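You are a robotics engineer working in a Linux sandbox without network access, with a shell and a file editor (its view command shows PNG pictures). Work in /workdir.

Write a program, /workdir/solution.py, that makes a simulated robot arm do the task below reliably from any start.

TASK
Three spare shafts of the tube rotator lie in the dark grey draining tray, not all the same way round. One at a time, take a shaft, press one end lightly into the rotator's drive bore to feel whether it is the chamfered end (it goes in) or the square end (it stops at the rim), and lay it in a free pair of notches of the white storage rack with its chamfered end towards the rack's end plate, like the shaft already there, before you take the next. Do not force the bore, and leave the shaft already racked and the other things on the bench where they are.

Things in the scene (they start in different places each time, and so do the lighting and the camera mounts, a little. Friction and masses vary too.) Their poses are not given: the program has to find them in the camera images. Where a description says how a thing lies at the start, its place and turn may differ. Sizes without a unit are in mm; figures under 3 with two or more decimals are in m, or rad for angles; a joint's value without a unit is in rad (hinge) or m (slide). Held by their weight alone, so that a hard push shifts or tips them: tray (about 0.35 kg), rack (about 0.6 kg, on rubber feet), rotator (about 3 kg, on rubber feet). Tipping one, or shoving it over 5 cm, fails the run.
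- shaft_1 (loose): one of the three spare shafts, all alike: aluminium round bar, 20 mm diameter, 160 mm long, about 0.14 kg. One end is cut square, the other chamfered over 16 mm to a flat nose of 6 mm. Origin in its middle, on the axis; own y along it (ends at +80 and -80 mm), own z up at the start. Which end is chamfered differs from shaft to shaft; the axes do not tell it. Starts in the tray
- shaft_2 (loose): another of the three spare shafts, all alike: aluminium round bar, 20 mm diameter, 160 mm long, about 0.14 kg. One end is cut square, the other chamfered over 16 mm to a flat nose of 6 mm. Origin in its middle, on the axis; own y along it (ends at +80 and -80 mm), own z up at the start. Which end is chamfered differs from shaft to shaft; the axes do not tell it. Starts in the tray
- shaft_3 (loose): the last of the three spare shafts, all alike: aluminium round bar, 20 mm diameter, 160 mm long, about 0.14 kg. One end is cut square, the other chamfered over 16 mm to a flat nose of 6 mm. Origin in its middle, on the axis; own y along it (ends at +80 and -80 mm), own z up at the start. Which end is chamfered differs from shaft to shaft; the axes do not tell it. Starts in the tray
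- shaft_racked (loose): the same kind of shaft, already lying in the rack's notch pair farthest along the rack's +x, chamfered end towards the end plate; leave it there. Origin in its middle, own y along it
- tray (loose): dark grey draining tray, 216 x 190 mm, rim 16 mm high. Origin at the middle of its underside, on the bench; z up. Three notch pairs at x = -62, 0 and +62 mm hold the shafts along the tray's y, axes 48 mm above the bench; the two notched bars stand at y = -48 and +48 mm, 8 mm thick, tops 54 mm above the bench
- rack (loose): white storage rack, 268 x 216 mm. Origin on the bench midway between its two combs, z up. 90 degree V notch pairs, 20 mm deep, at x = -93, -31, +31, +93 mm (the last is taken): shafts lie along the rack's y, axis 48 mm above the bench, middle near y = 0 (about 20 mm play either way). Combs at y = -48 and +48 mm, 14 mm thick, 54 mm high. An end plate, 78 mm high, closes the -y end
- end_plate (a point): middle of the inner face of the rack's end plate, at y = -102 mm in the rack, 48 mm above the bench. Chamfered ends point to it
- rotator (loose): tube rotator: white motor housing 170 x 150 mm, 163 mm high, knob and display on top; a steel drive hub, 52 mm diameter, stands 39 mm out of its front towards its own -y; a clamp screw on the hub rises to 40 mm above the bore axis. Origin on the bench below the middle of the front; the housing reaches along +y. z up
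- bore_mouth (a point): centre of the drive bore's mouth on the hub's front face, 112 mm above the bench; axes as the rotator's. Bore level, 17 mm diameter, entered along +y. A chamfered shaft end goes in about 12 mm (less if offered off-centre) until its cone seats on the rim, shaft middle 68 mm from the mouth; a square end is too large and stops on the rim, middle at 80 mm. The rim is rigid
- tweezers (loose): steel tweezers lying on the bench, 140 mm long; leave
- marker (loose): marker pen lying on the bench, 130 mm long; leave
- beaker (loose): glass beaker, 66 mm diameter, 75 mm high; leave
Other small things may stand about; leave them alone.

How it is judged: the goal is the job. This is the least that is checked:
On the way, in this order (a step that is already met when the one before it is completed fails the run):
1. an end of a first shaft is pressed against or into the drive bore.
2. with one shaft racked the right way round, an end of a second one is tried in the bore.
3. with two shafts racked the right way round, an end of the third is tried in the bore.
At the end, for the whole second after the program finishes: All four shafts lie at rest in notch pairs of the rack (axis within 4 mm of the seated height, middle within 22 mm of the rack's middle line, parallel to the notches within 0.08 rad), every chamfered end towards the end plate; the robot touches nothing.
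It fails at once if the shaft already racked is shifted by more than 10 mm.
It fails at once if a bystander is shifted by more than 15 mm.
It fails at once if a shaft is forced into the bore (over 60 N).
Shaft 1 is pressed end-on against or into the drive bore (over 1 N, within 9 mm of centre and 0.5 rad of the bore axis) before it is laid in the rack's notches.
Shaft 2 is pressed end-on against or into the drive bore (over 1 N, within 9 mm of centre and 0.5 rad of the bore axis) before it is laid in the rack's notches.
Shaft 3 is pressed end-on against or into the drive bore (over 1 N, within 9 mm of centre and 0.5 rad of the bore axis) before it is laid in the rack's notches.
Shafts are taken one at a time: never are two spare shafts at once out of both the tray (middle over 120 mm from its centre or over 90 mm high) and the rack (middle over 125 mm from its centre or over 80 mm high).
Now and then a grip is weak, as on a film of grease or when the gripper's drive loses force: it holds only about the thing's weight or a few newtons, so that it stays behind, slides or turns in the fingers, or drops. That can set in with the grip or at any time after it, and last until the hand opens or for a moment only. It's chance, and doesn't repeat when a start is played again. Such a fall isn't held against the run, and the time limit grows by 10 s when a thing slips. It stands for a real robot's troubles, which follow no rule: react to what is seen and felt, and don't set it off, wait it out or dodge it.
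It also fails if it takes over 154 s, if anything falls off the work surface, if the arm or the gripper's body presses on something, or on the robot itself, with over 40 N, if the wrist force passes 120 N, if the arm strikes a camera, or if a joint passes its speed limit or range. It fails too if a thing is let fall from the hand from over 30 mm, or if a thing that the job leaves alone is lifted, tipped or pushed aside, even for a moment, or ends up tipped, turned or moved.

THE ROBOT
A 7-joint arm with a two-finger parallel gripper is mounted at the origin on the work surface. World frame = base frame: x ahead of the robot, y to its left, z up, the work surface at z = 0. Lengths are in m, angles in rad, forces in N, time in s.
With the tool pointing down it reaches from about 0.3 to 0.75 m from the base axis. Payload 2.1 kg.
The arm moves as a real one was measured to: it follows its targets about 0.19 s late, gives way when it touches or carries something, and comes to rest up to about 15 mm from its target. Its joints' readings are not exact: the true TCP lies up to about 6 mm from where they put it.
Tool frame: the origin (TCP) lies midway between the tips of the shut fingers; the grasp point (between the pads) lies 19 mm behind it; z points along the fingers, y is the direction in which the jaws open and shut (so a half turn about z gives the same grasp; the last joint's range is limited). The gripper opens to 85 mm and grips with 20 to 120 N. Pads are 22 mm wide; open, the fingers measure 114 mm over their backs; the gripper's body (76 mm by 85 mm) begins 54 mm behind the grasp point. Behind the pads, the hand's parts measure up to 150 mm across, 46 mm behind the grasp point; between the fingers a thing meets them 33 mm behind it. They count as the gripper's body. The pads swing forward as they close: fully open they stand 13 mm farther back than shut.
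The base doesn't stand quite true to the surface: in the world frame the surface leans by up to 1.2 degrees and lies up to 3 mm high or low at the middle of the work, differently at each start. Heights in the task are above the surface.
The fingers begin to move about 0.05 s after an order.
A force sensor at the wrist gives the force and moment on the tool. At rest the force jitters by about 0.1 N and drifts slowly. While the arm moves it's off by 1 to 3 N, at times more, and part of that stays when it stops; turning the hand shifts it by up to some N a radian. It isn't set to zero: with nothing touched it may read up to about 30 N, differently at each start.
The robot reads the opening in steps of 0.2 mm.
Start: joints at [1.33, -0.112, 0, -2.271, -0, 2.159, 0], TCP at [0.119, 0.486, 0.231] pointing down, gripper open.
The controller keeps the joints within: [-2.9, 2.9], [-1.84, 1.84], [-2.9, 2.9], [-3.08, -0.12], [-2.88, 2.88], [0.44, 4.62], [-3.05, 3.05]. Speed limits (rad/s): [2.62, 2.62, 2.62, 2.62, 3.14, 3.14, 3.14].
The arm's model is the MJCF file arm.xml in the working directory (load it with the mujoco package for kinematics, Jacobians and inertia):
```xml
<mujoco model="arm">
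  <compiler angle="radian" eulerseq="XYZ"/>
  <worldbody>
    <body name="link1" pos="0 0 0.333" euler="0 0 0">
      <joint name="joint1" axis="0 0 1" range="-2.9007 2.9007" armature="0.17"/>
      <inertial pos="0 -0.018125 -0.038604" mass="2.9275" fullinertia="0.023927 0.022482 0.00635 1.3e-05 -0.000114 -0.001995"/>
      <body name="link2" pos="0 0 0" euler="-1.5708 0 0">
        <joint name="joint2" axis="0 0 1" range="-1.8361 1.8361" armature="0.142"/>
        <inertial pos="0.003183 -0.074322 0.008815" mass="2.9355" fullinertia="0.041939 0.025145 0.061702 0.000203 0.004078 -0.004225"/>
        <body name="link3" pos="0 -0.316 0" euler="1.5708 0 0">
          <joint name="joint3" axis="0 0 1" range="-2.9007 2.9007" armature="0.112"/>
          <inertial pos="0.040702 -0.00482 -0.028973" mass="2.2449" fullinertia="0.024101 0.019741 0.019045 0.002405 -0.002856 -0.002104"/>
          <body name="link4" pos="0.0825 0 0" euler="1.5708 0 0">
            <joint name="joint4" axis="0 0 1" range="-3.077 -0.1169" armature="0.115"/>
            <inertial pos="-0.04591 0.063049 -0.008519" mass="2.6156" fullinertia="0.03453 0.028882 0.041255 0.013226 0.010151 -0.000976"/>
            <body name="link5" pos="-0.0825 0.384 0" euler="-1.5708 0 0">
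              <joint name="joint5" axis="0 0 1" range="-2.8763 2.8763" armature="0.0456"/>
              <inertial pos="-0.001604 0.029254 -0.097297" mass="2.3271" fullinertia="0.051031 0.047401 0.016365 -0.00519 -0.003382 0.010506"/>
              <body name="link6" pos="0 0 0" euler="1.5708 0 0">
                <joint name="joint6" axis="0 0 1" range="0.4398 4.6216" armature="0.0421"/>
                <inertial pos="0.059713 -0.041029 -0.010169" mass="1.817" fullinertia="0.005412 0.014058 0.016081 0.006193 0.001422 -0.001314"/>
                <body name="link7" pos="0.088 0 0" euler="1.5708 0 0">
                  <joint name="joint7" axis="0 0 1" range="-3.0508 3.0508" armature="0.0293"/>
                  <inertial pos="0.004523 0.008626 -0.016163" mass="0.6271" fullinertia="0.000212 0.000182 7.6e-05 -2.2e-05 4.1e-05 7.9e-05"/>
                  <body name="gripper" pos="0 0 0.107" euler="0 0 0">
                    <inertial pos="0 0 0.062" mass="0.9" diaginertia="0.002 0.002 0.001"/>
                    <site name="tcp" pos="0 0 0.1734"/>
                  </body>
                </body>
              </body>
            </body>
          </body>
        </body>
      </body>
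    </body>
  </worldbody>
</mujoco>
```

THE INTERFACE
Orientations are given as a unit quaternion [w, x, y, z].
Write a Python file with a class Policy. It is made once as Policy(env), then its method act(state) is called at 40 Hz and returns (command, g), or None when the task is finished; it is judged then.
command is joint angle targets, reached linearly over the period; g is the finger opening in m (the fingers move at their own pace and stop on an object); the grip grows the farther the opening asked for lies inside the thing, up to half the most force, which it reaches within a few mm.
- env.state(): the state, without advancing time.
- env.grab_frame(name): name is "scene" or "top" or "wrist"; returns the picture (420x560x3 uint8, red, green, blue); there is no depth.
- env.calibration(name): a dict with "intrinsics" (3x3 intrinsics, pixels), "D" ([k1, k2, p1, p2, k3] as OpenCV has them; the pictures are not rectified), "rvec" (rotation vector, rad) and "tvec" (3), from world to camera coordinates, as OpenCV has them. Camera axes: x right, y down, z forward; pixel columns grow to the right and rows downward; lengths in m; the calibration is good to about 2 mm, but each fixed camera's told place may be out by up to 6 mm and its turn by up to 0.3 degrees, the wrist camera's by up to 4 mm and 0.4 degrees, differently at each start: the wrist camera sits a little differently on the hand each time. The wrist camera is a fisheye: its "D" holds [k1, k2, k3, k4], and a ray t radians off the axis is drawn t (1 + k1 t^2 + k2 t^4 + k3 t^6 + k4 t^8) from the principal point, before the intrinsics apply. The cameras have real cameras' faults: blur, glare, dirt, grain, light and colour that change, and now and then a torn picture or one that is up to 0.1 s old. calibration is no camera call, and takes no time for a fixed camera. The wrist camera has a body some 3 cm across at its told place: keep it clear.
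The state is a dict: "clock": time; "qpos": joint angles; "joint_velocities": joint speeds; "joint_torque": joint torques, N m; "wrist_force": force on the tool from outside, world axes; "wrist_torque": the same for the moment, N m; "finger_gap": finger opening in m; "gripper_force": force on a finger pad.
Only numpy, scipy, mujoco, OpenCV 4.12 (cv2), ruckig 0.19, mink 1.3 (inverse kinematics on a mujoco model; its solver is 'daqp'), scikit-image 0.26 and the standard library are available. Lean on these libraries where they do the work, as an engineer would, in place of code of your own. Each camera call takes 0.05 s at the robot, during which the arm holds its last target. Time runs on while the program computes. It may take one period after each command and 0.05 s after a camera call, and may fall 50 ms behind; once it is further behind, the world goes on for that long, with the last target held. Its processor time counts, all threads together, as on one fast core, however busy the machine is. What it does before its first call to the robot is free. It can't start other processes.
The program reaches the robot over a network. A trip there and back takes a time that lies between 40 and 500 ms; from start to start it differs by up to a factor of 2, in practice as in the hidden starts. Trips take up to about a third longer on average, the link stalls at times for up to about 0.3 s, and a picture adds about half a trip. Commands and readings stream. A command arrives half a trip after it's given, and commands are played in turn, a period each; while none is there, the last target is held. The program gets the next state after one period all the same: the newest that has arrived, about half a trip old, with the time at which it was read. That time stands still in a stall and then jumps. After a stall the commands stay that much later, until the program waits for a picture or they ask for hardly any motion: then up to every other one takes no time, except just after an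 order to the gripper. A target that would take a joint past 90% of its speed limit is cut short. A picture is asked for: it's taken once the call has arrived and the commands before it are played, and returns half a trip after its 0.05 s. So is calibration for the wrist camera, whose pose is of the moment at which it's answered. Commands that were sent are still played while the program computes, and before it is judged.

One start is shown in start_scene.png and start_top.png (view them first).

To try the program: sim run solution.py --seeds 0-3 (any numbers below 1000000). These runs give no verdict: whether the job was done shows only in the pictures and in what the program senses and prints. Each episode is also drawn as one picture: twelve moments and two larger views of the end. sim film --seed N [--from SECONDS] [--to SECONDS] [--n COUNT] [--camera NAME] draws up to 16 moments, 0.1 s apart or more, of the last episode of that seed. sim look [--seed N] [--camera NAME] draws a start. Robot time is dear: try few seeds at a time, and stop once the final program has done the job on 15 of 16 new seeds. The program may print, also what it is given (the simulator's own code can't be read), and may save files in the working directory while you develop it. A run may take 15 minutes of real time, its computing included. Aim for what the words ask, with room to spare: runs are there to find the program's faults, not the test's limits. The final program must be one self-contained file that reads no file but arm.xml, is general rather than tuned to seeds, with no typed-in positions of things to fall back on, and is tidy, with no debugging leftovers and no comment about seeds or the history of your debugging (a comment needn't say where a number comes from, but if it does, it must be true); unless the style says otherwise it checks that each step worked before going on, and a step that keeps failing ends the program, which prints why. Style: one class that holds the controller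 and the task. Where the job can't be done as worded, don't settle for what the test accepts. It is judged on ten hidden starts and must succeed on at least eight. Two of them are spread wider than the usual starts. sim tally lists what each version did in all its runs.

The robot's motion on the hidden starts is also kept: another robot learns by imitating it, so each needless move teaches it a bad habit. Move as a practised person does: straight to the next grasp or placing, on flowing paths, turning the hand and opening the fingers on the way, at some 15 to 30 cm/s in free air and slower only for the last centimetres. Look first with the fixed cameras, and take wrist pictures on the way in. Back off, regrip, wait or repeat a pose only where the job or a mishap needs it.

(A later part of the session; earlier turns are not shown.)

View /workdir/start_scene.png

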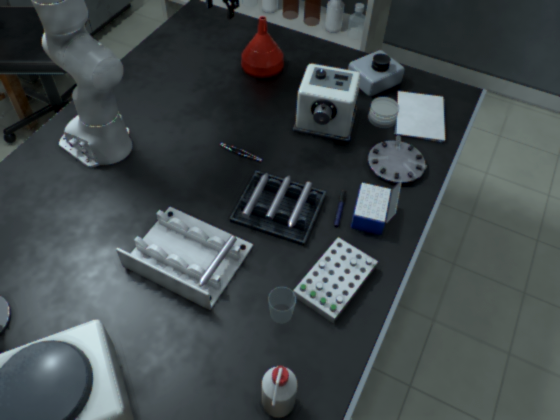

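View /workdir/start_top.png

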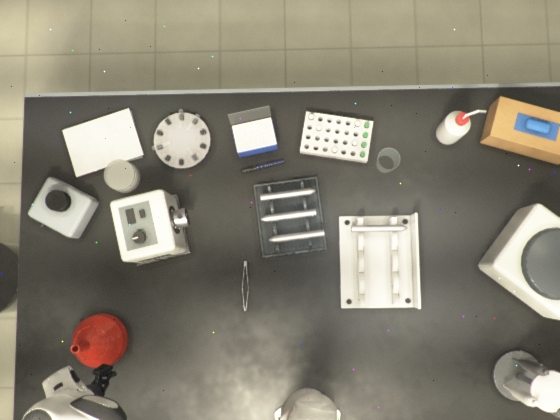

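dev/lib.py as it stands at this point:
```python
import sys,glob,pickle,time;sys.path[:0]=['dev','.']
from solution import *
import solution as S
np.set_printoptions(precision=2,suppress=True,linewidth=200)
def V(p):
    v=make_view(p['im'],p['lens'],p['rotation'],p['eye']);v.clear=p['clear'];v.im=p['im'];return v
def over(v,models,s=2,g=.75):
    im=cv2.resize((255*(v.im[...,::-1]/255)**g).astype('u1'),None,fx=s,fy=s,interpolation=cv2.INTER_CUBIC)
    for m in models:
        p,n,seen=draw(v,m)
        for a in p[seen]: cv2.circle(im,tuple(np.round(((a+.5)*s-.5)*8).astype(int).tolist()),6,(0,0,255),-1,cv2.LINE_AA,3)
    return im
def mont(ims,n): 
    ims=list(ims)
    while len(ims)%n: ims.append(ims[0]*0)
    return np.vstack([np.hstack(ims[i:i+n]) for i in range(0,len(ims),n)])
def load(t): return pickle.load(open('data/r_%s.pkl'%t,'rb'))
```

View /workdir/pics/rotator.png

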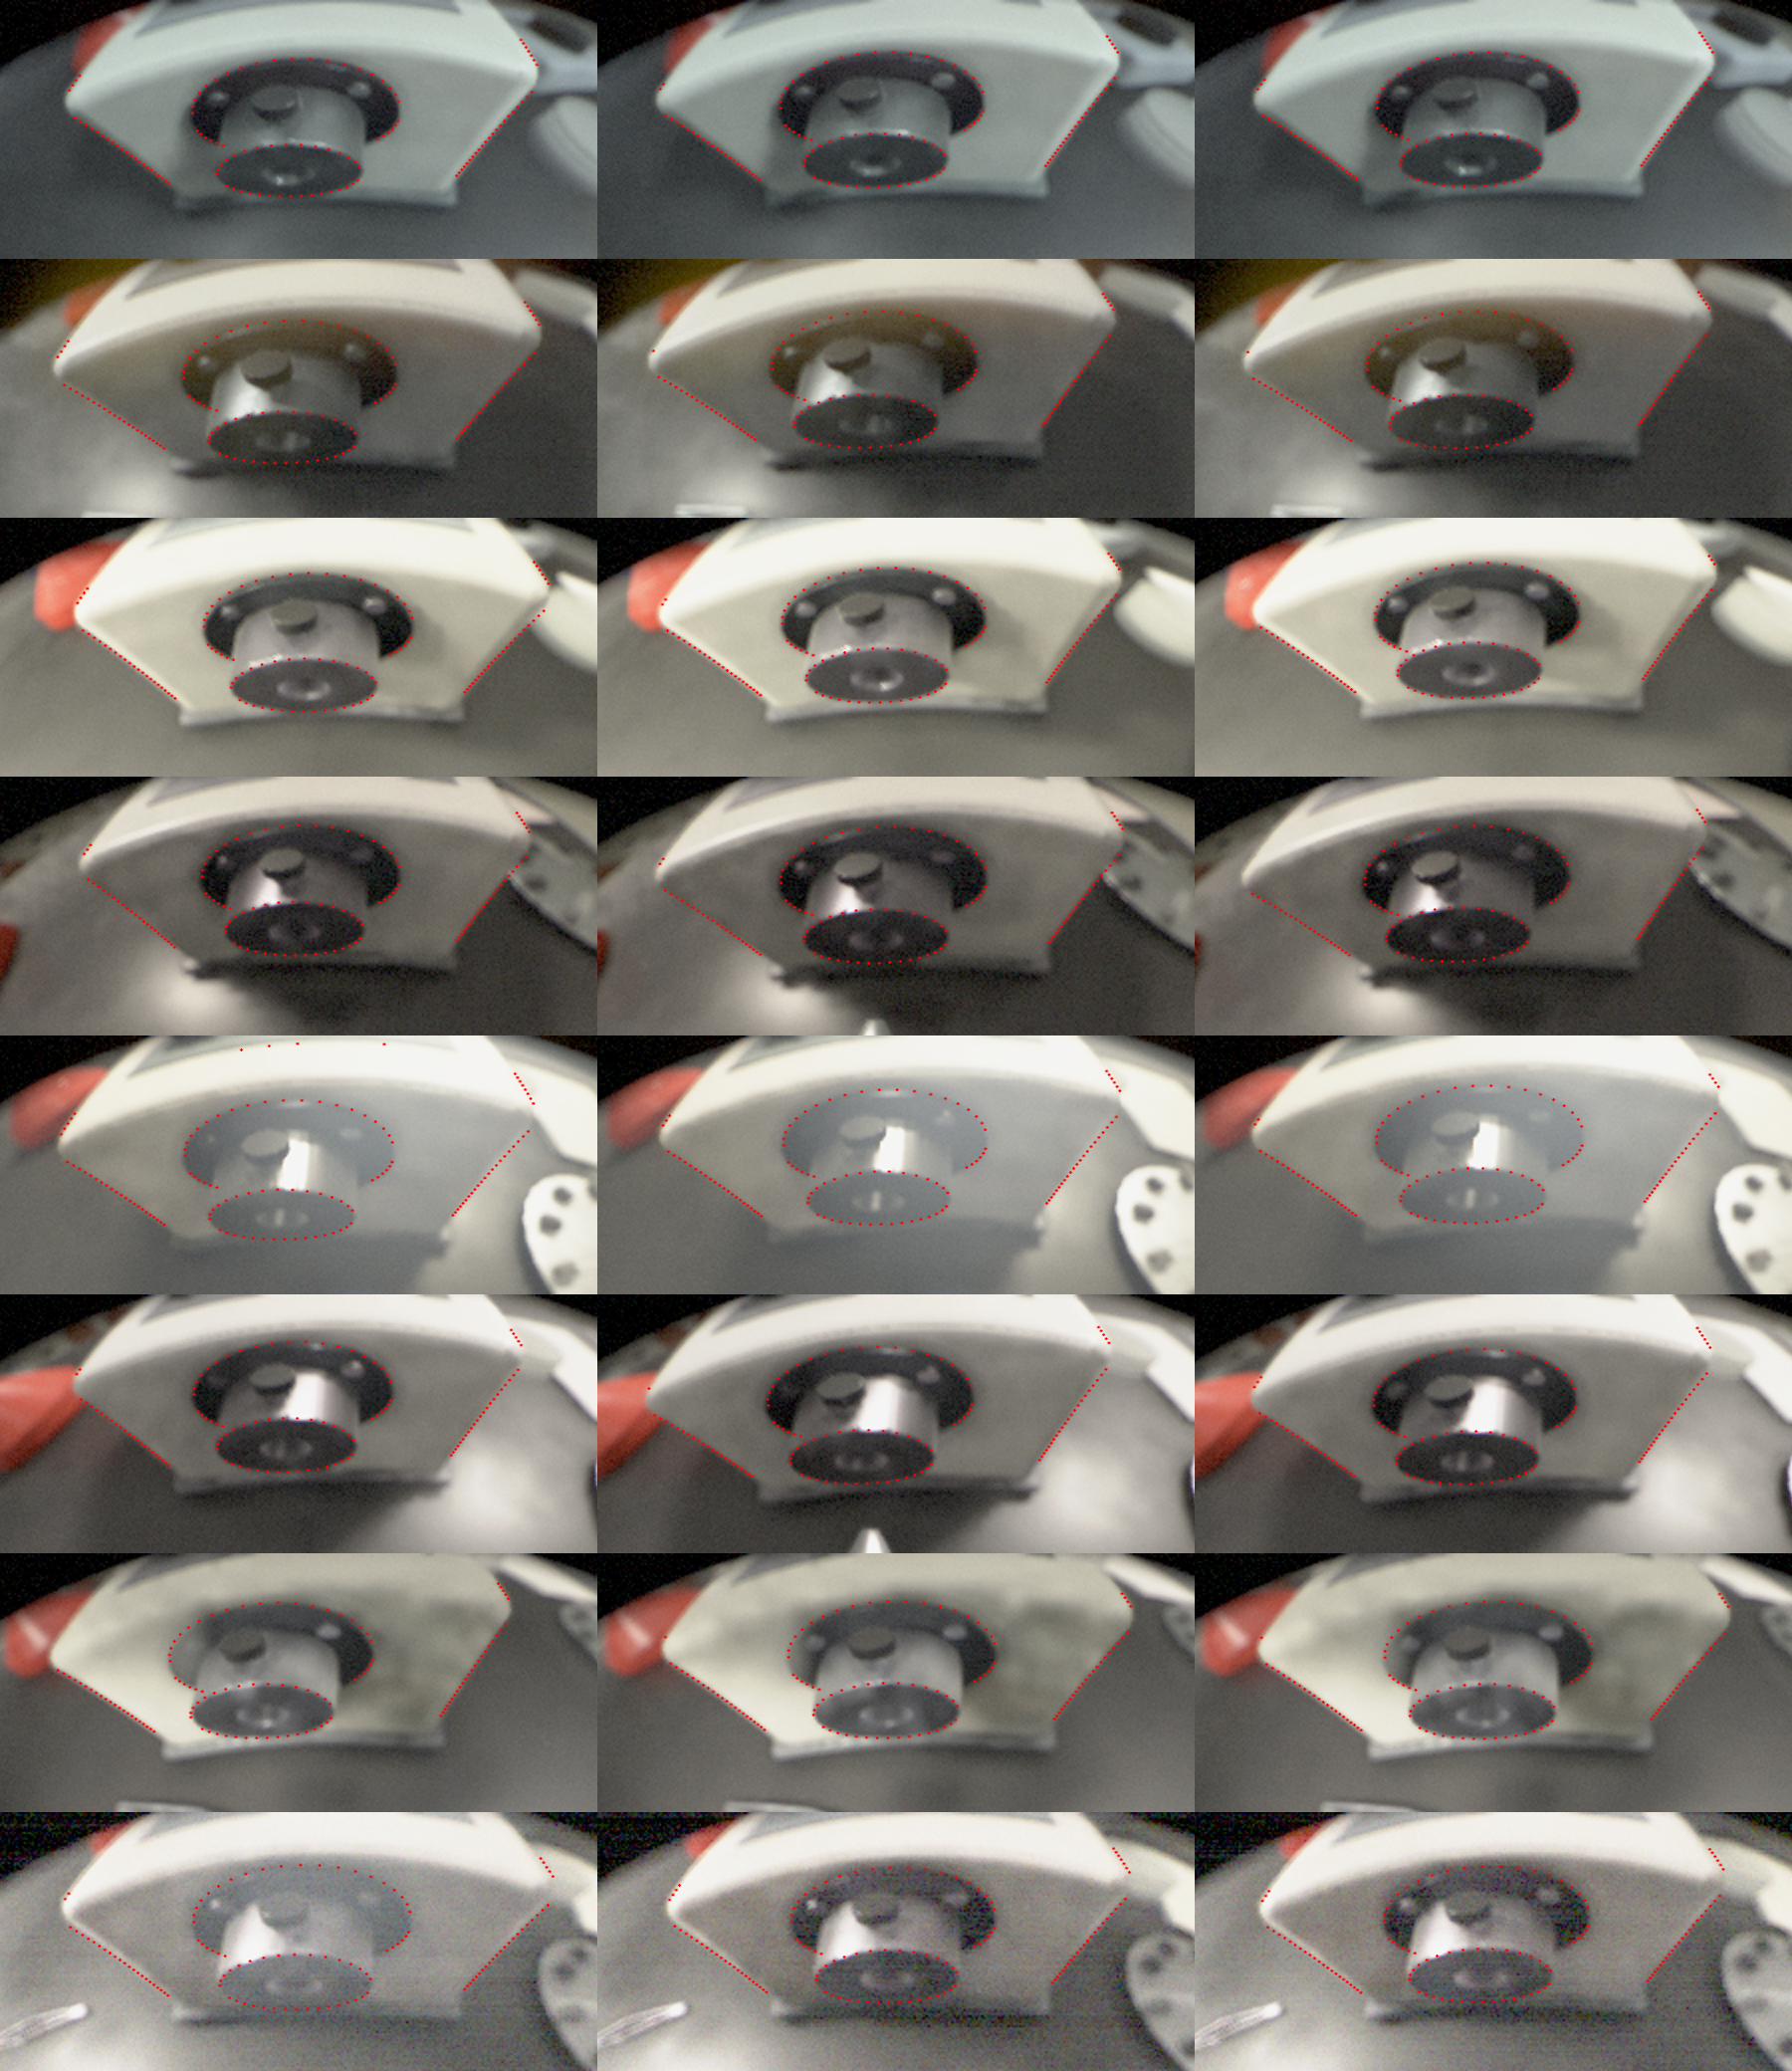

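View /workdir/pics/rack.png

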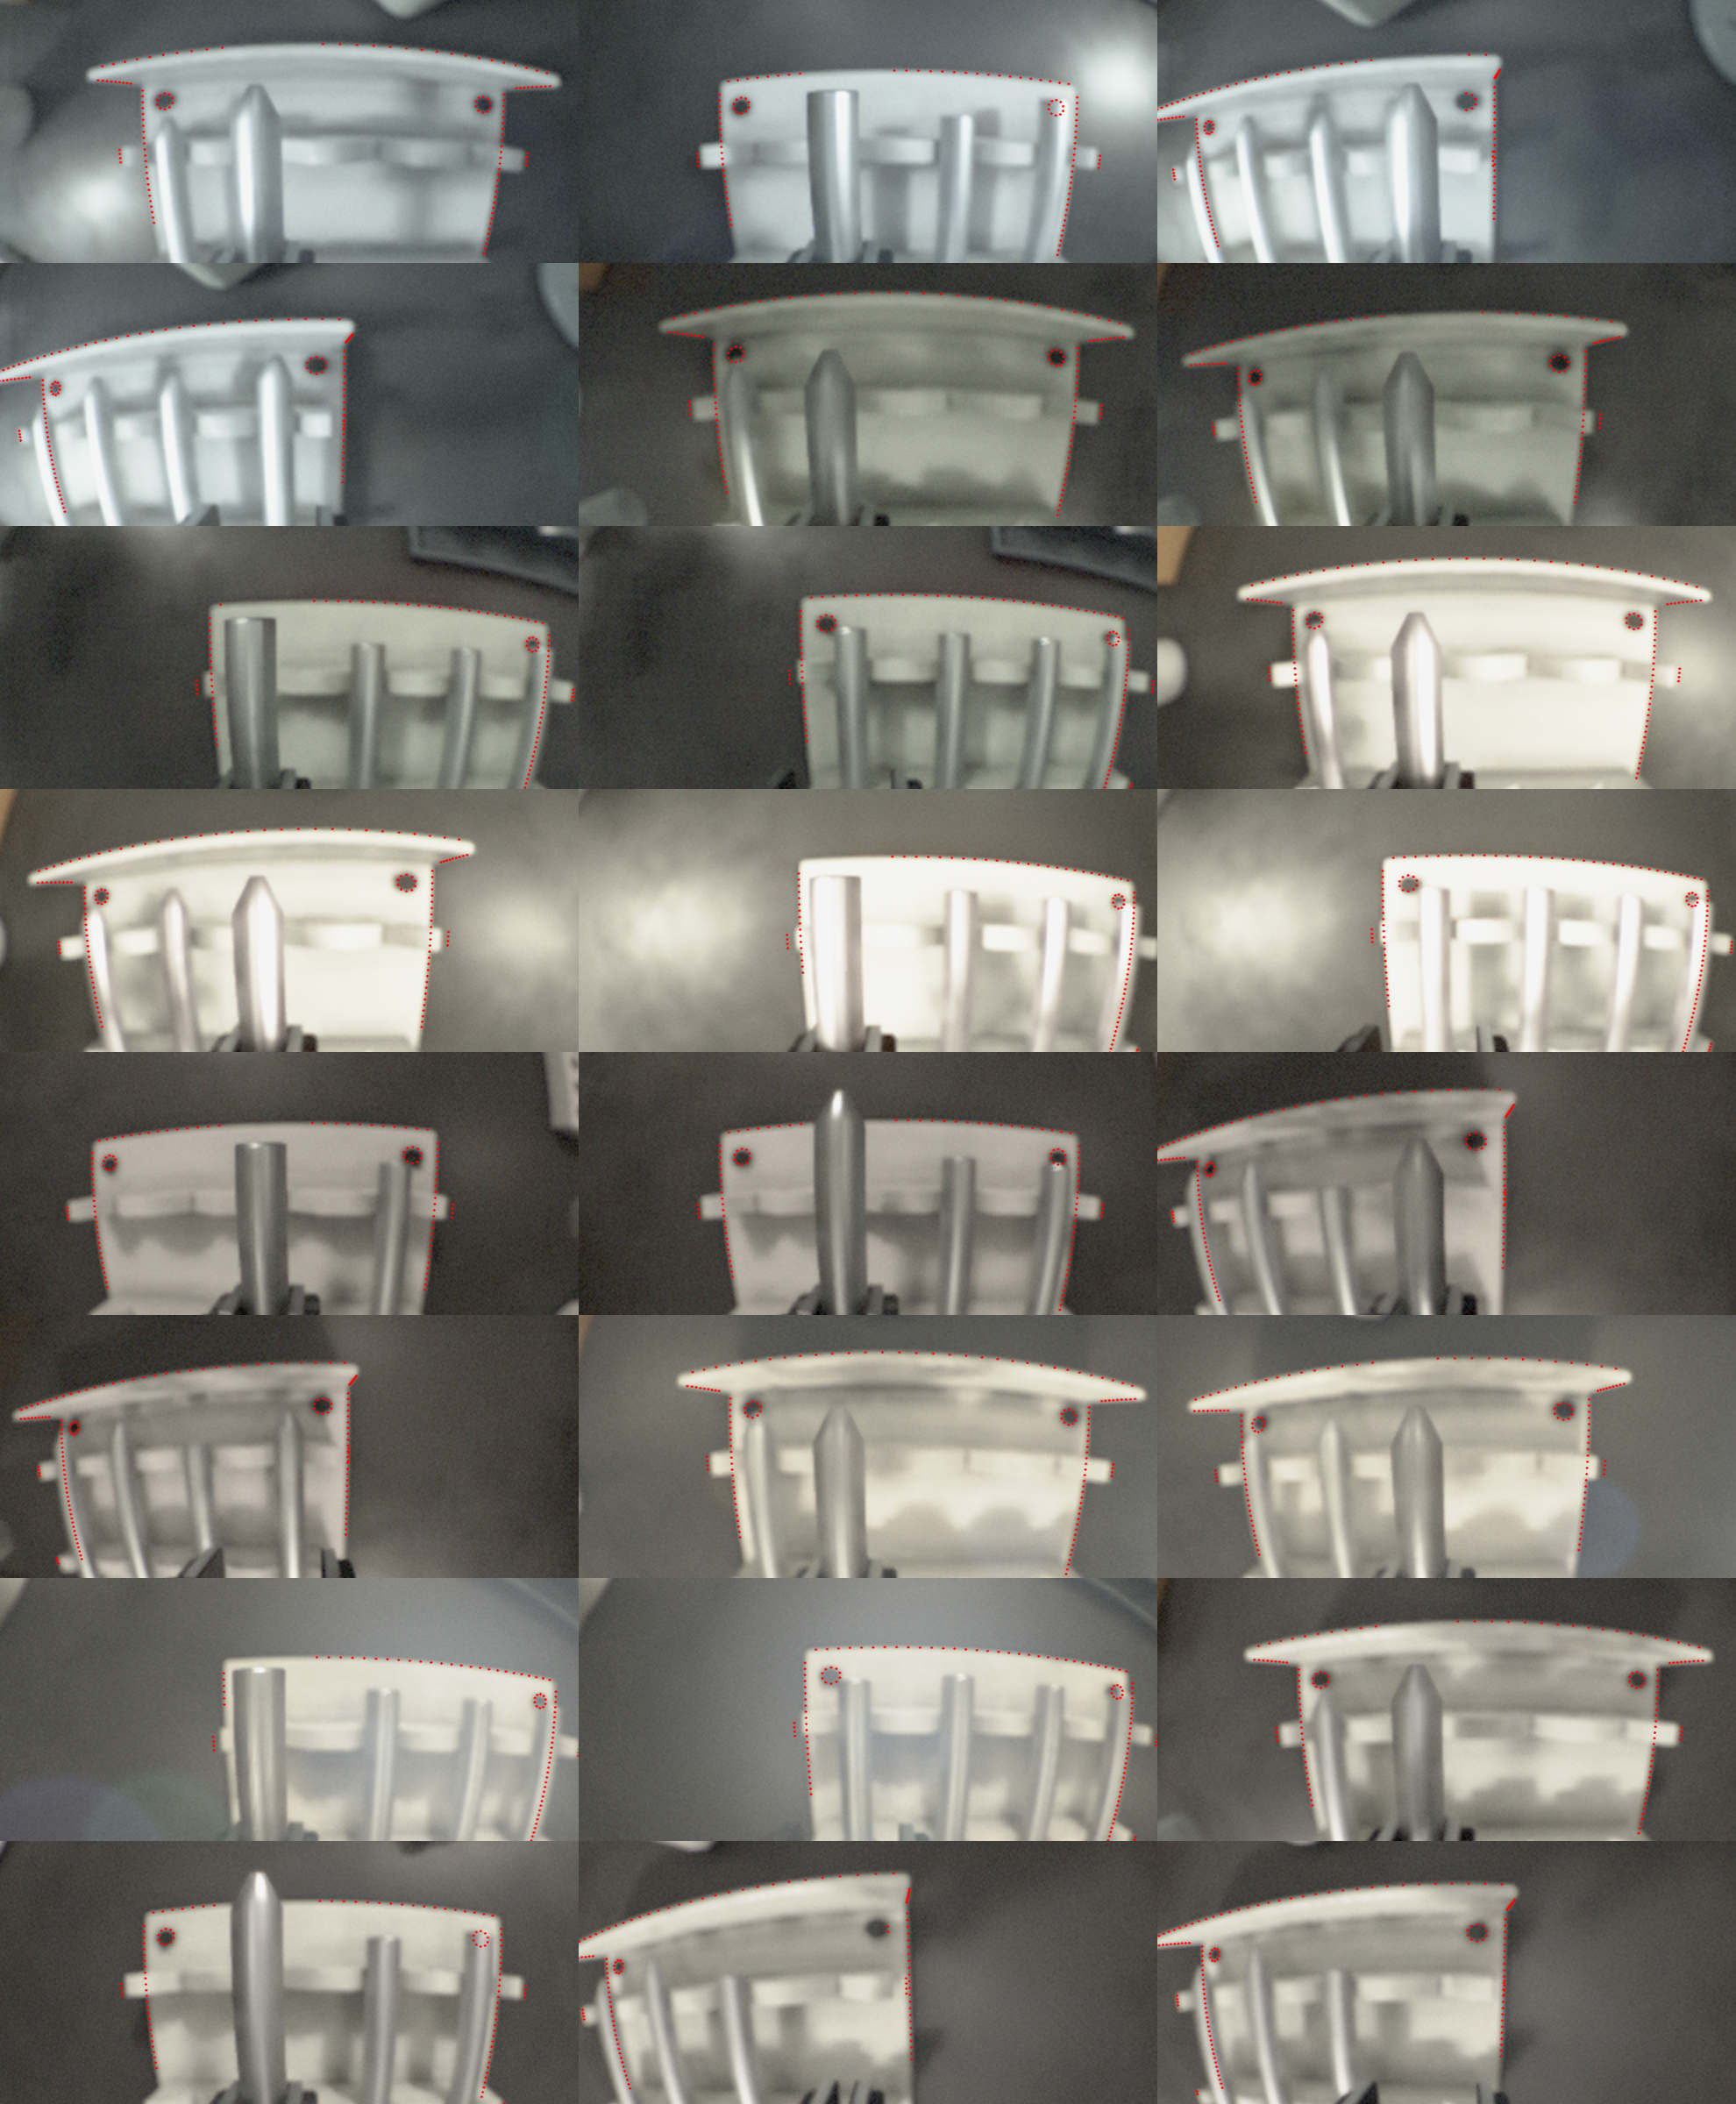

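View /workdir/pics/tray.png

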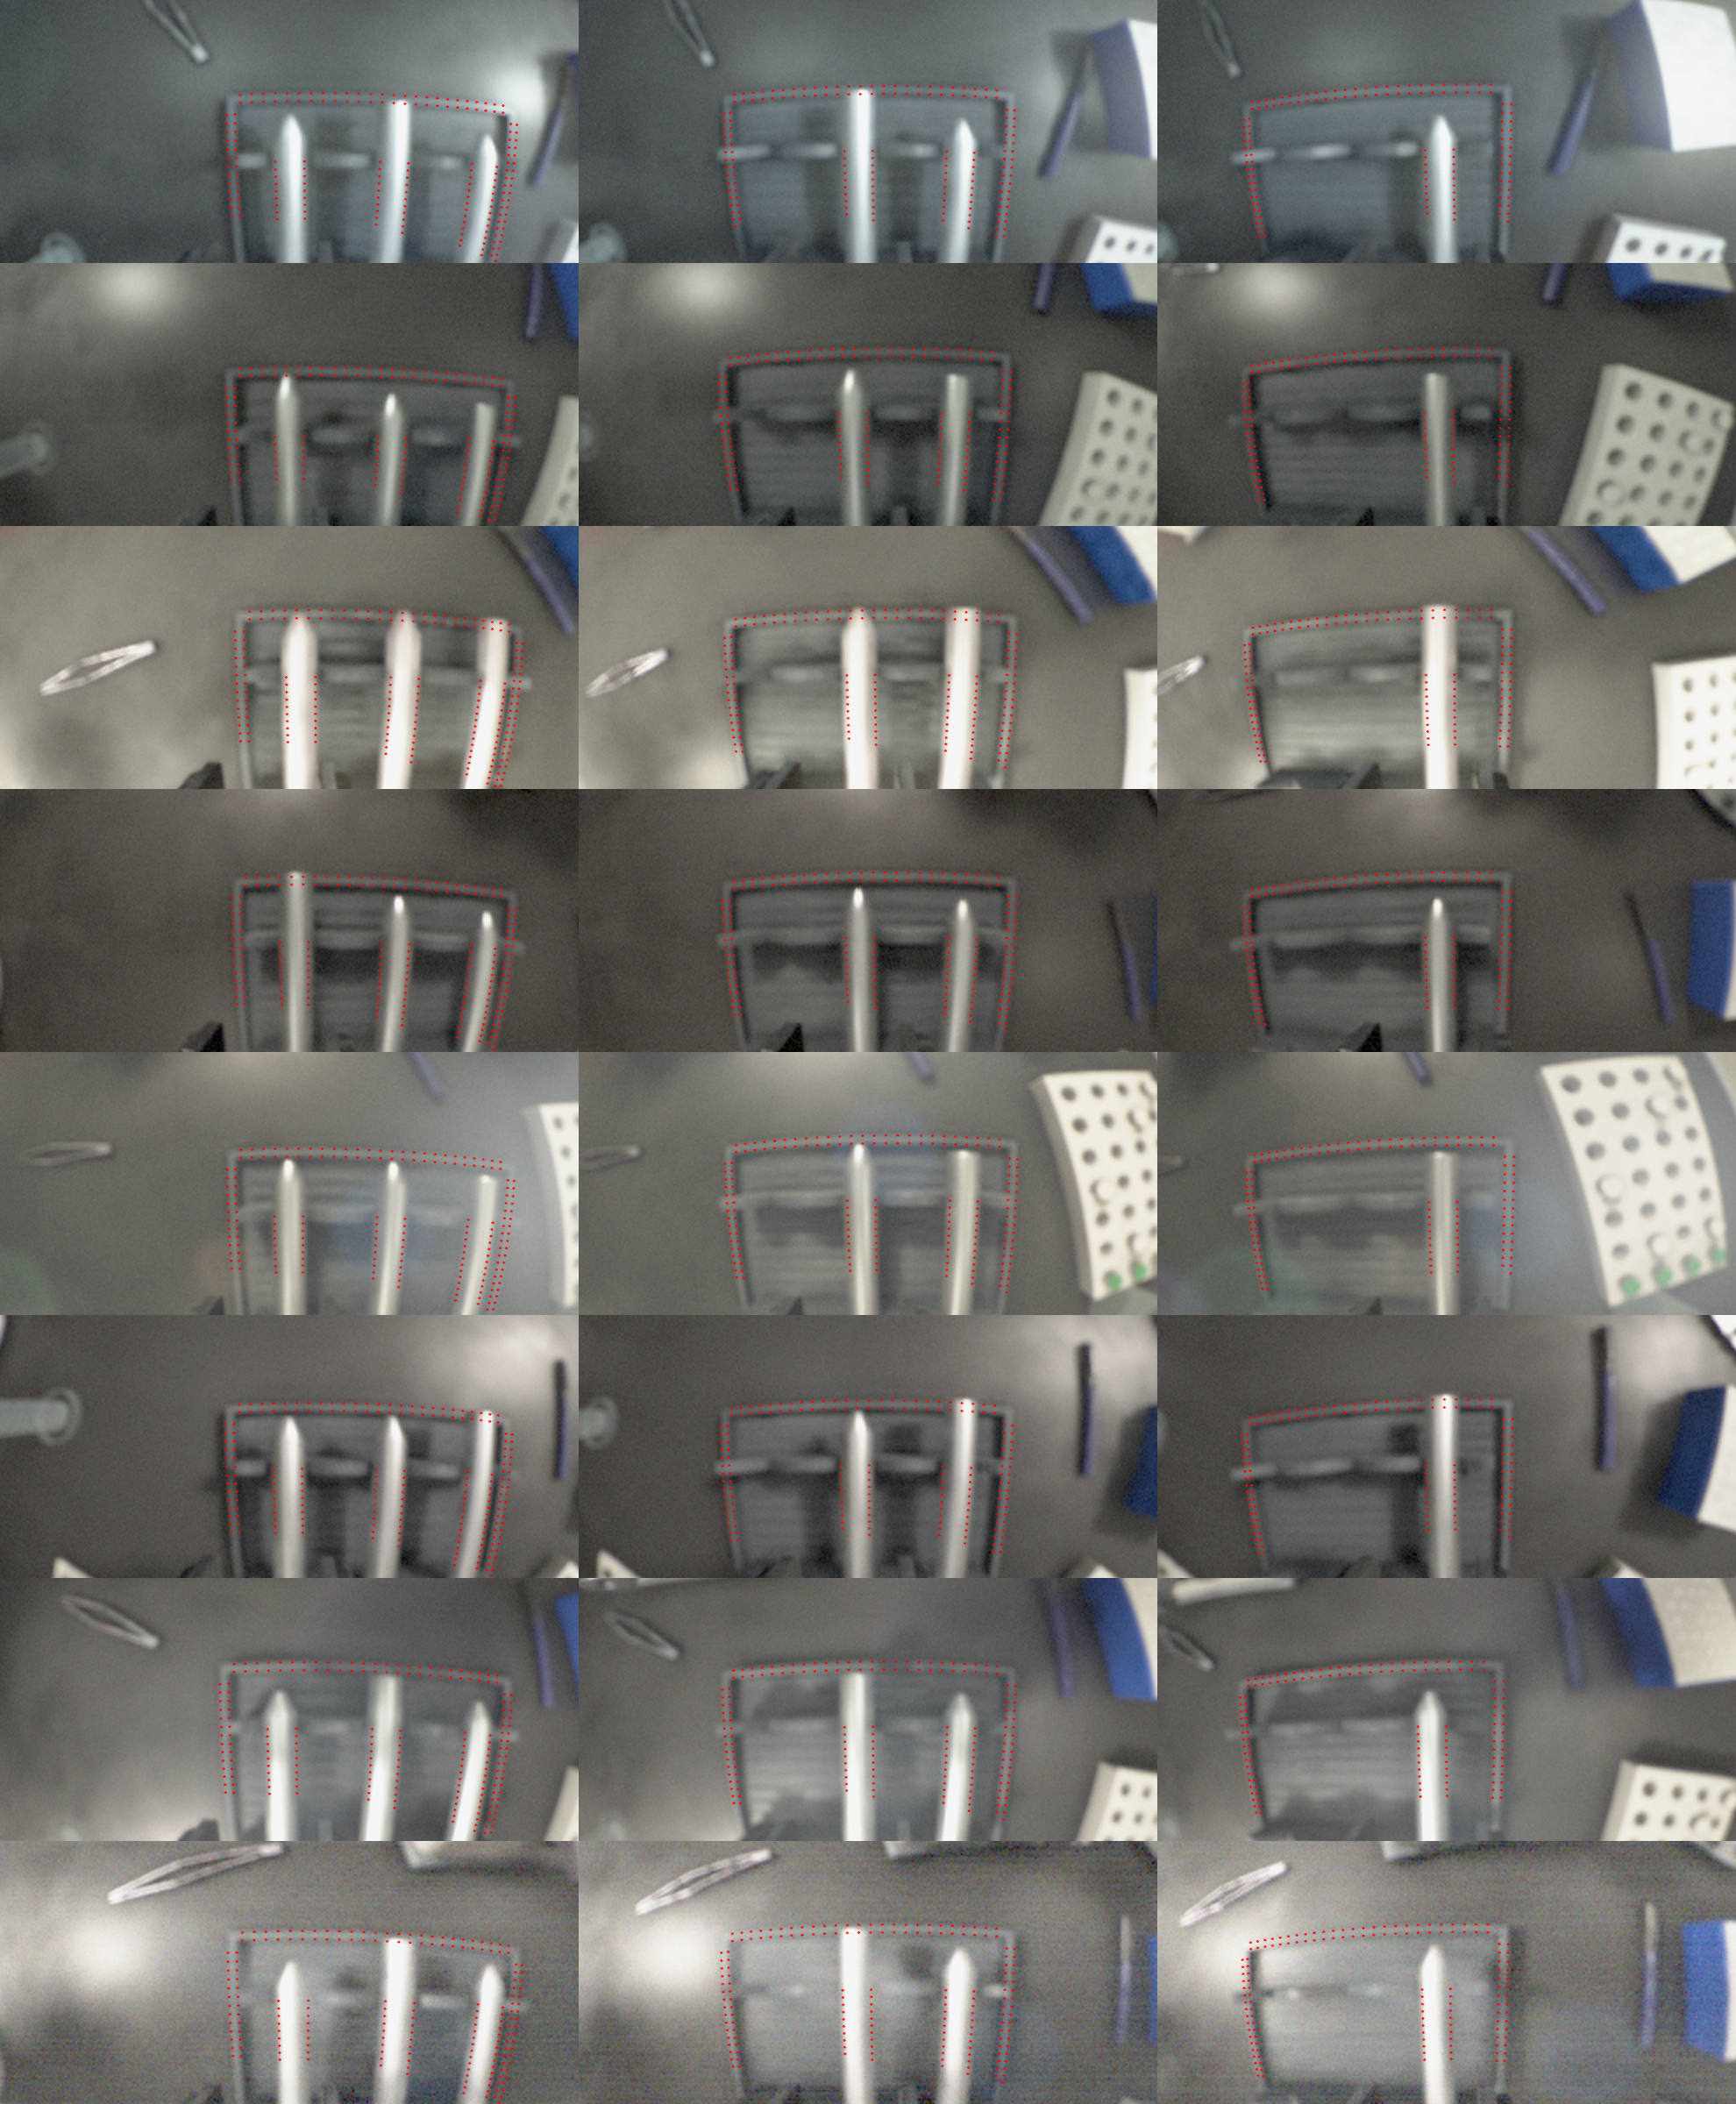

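```bash
cd /workdir; cat > dev/strips.py <<'E'
from lib import *
tags=[f[7:-4] for f in sorted(glob.glob('data/r_*'))]
def strip(v,sh):
    s=np.arange(.125,.015,-.0005);w=np.arange(-.025,.0251,.0005);ax=turn(sh)[:,0]
    side=unit(np.cross(ax,point(sh,.06*X)-v.eye));side*=np.sign(side@turn(sh)[:,1])
    return sample(v.im,project(v,sh[:3]+s[:,None,None]*ax-w[:,None]*side))
rows=[[],[],[]]
for t in tags:
    P=[p for p in load(t)['pics'] if p['kind']=='wrist']
    for i,p in enumerate(P[:9]):
        v=V(p)
        if i%3==0: tr=P[i+1]['tray'];sh=np.r_[point(tr,np.array([TRAY_NOTCHES[i//3],0,.048])),tr[3]+np.pi/2,0,0]
        else: sh=compose(p['pose'],np.array([0,0,-.003,0,0,0]))
        rows[i%3].append((255*(strip(v,sh)[...,::-1]/255)**.75).astype('u1'))
cv2.imwrite('pics/a.png',cv2.resize(np.vstack([mont(r,12) for r in rows]),None,fx=1.5,fy=1.5))
E
python dev/strips.py
```

View /workdir/pics/a.png

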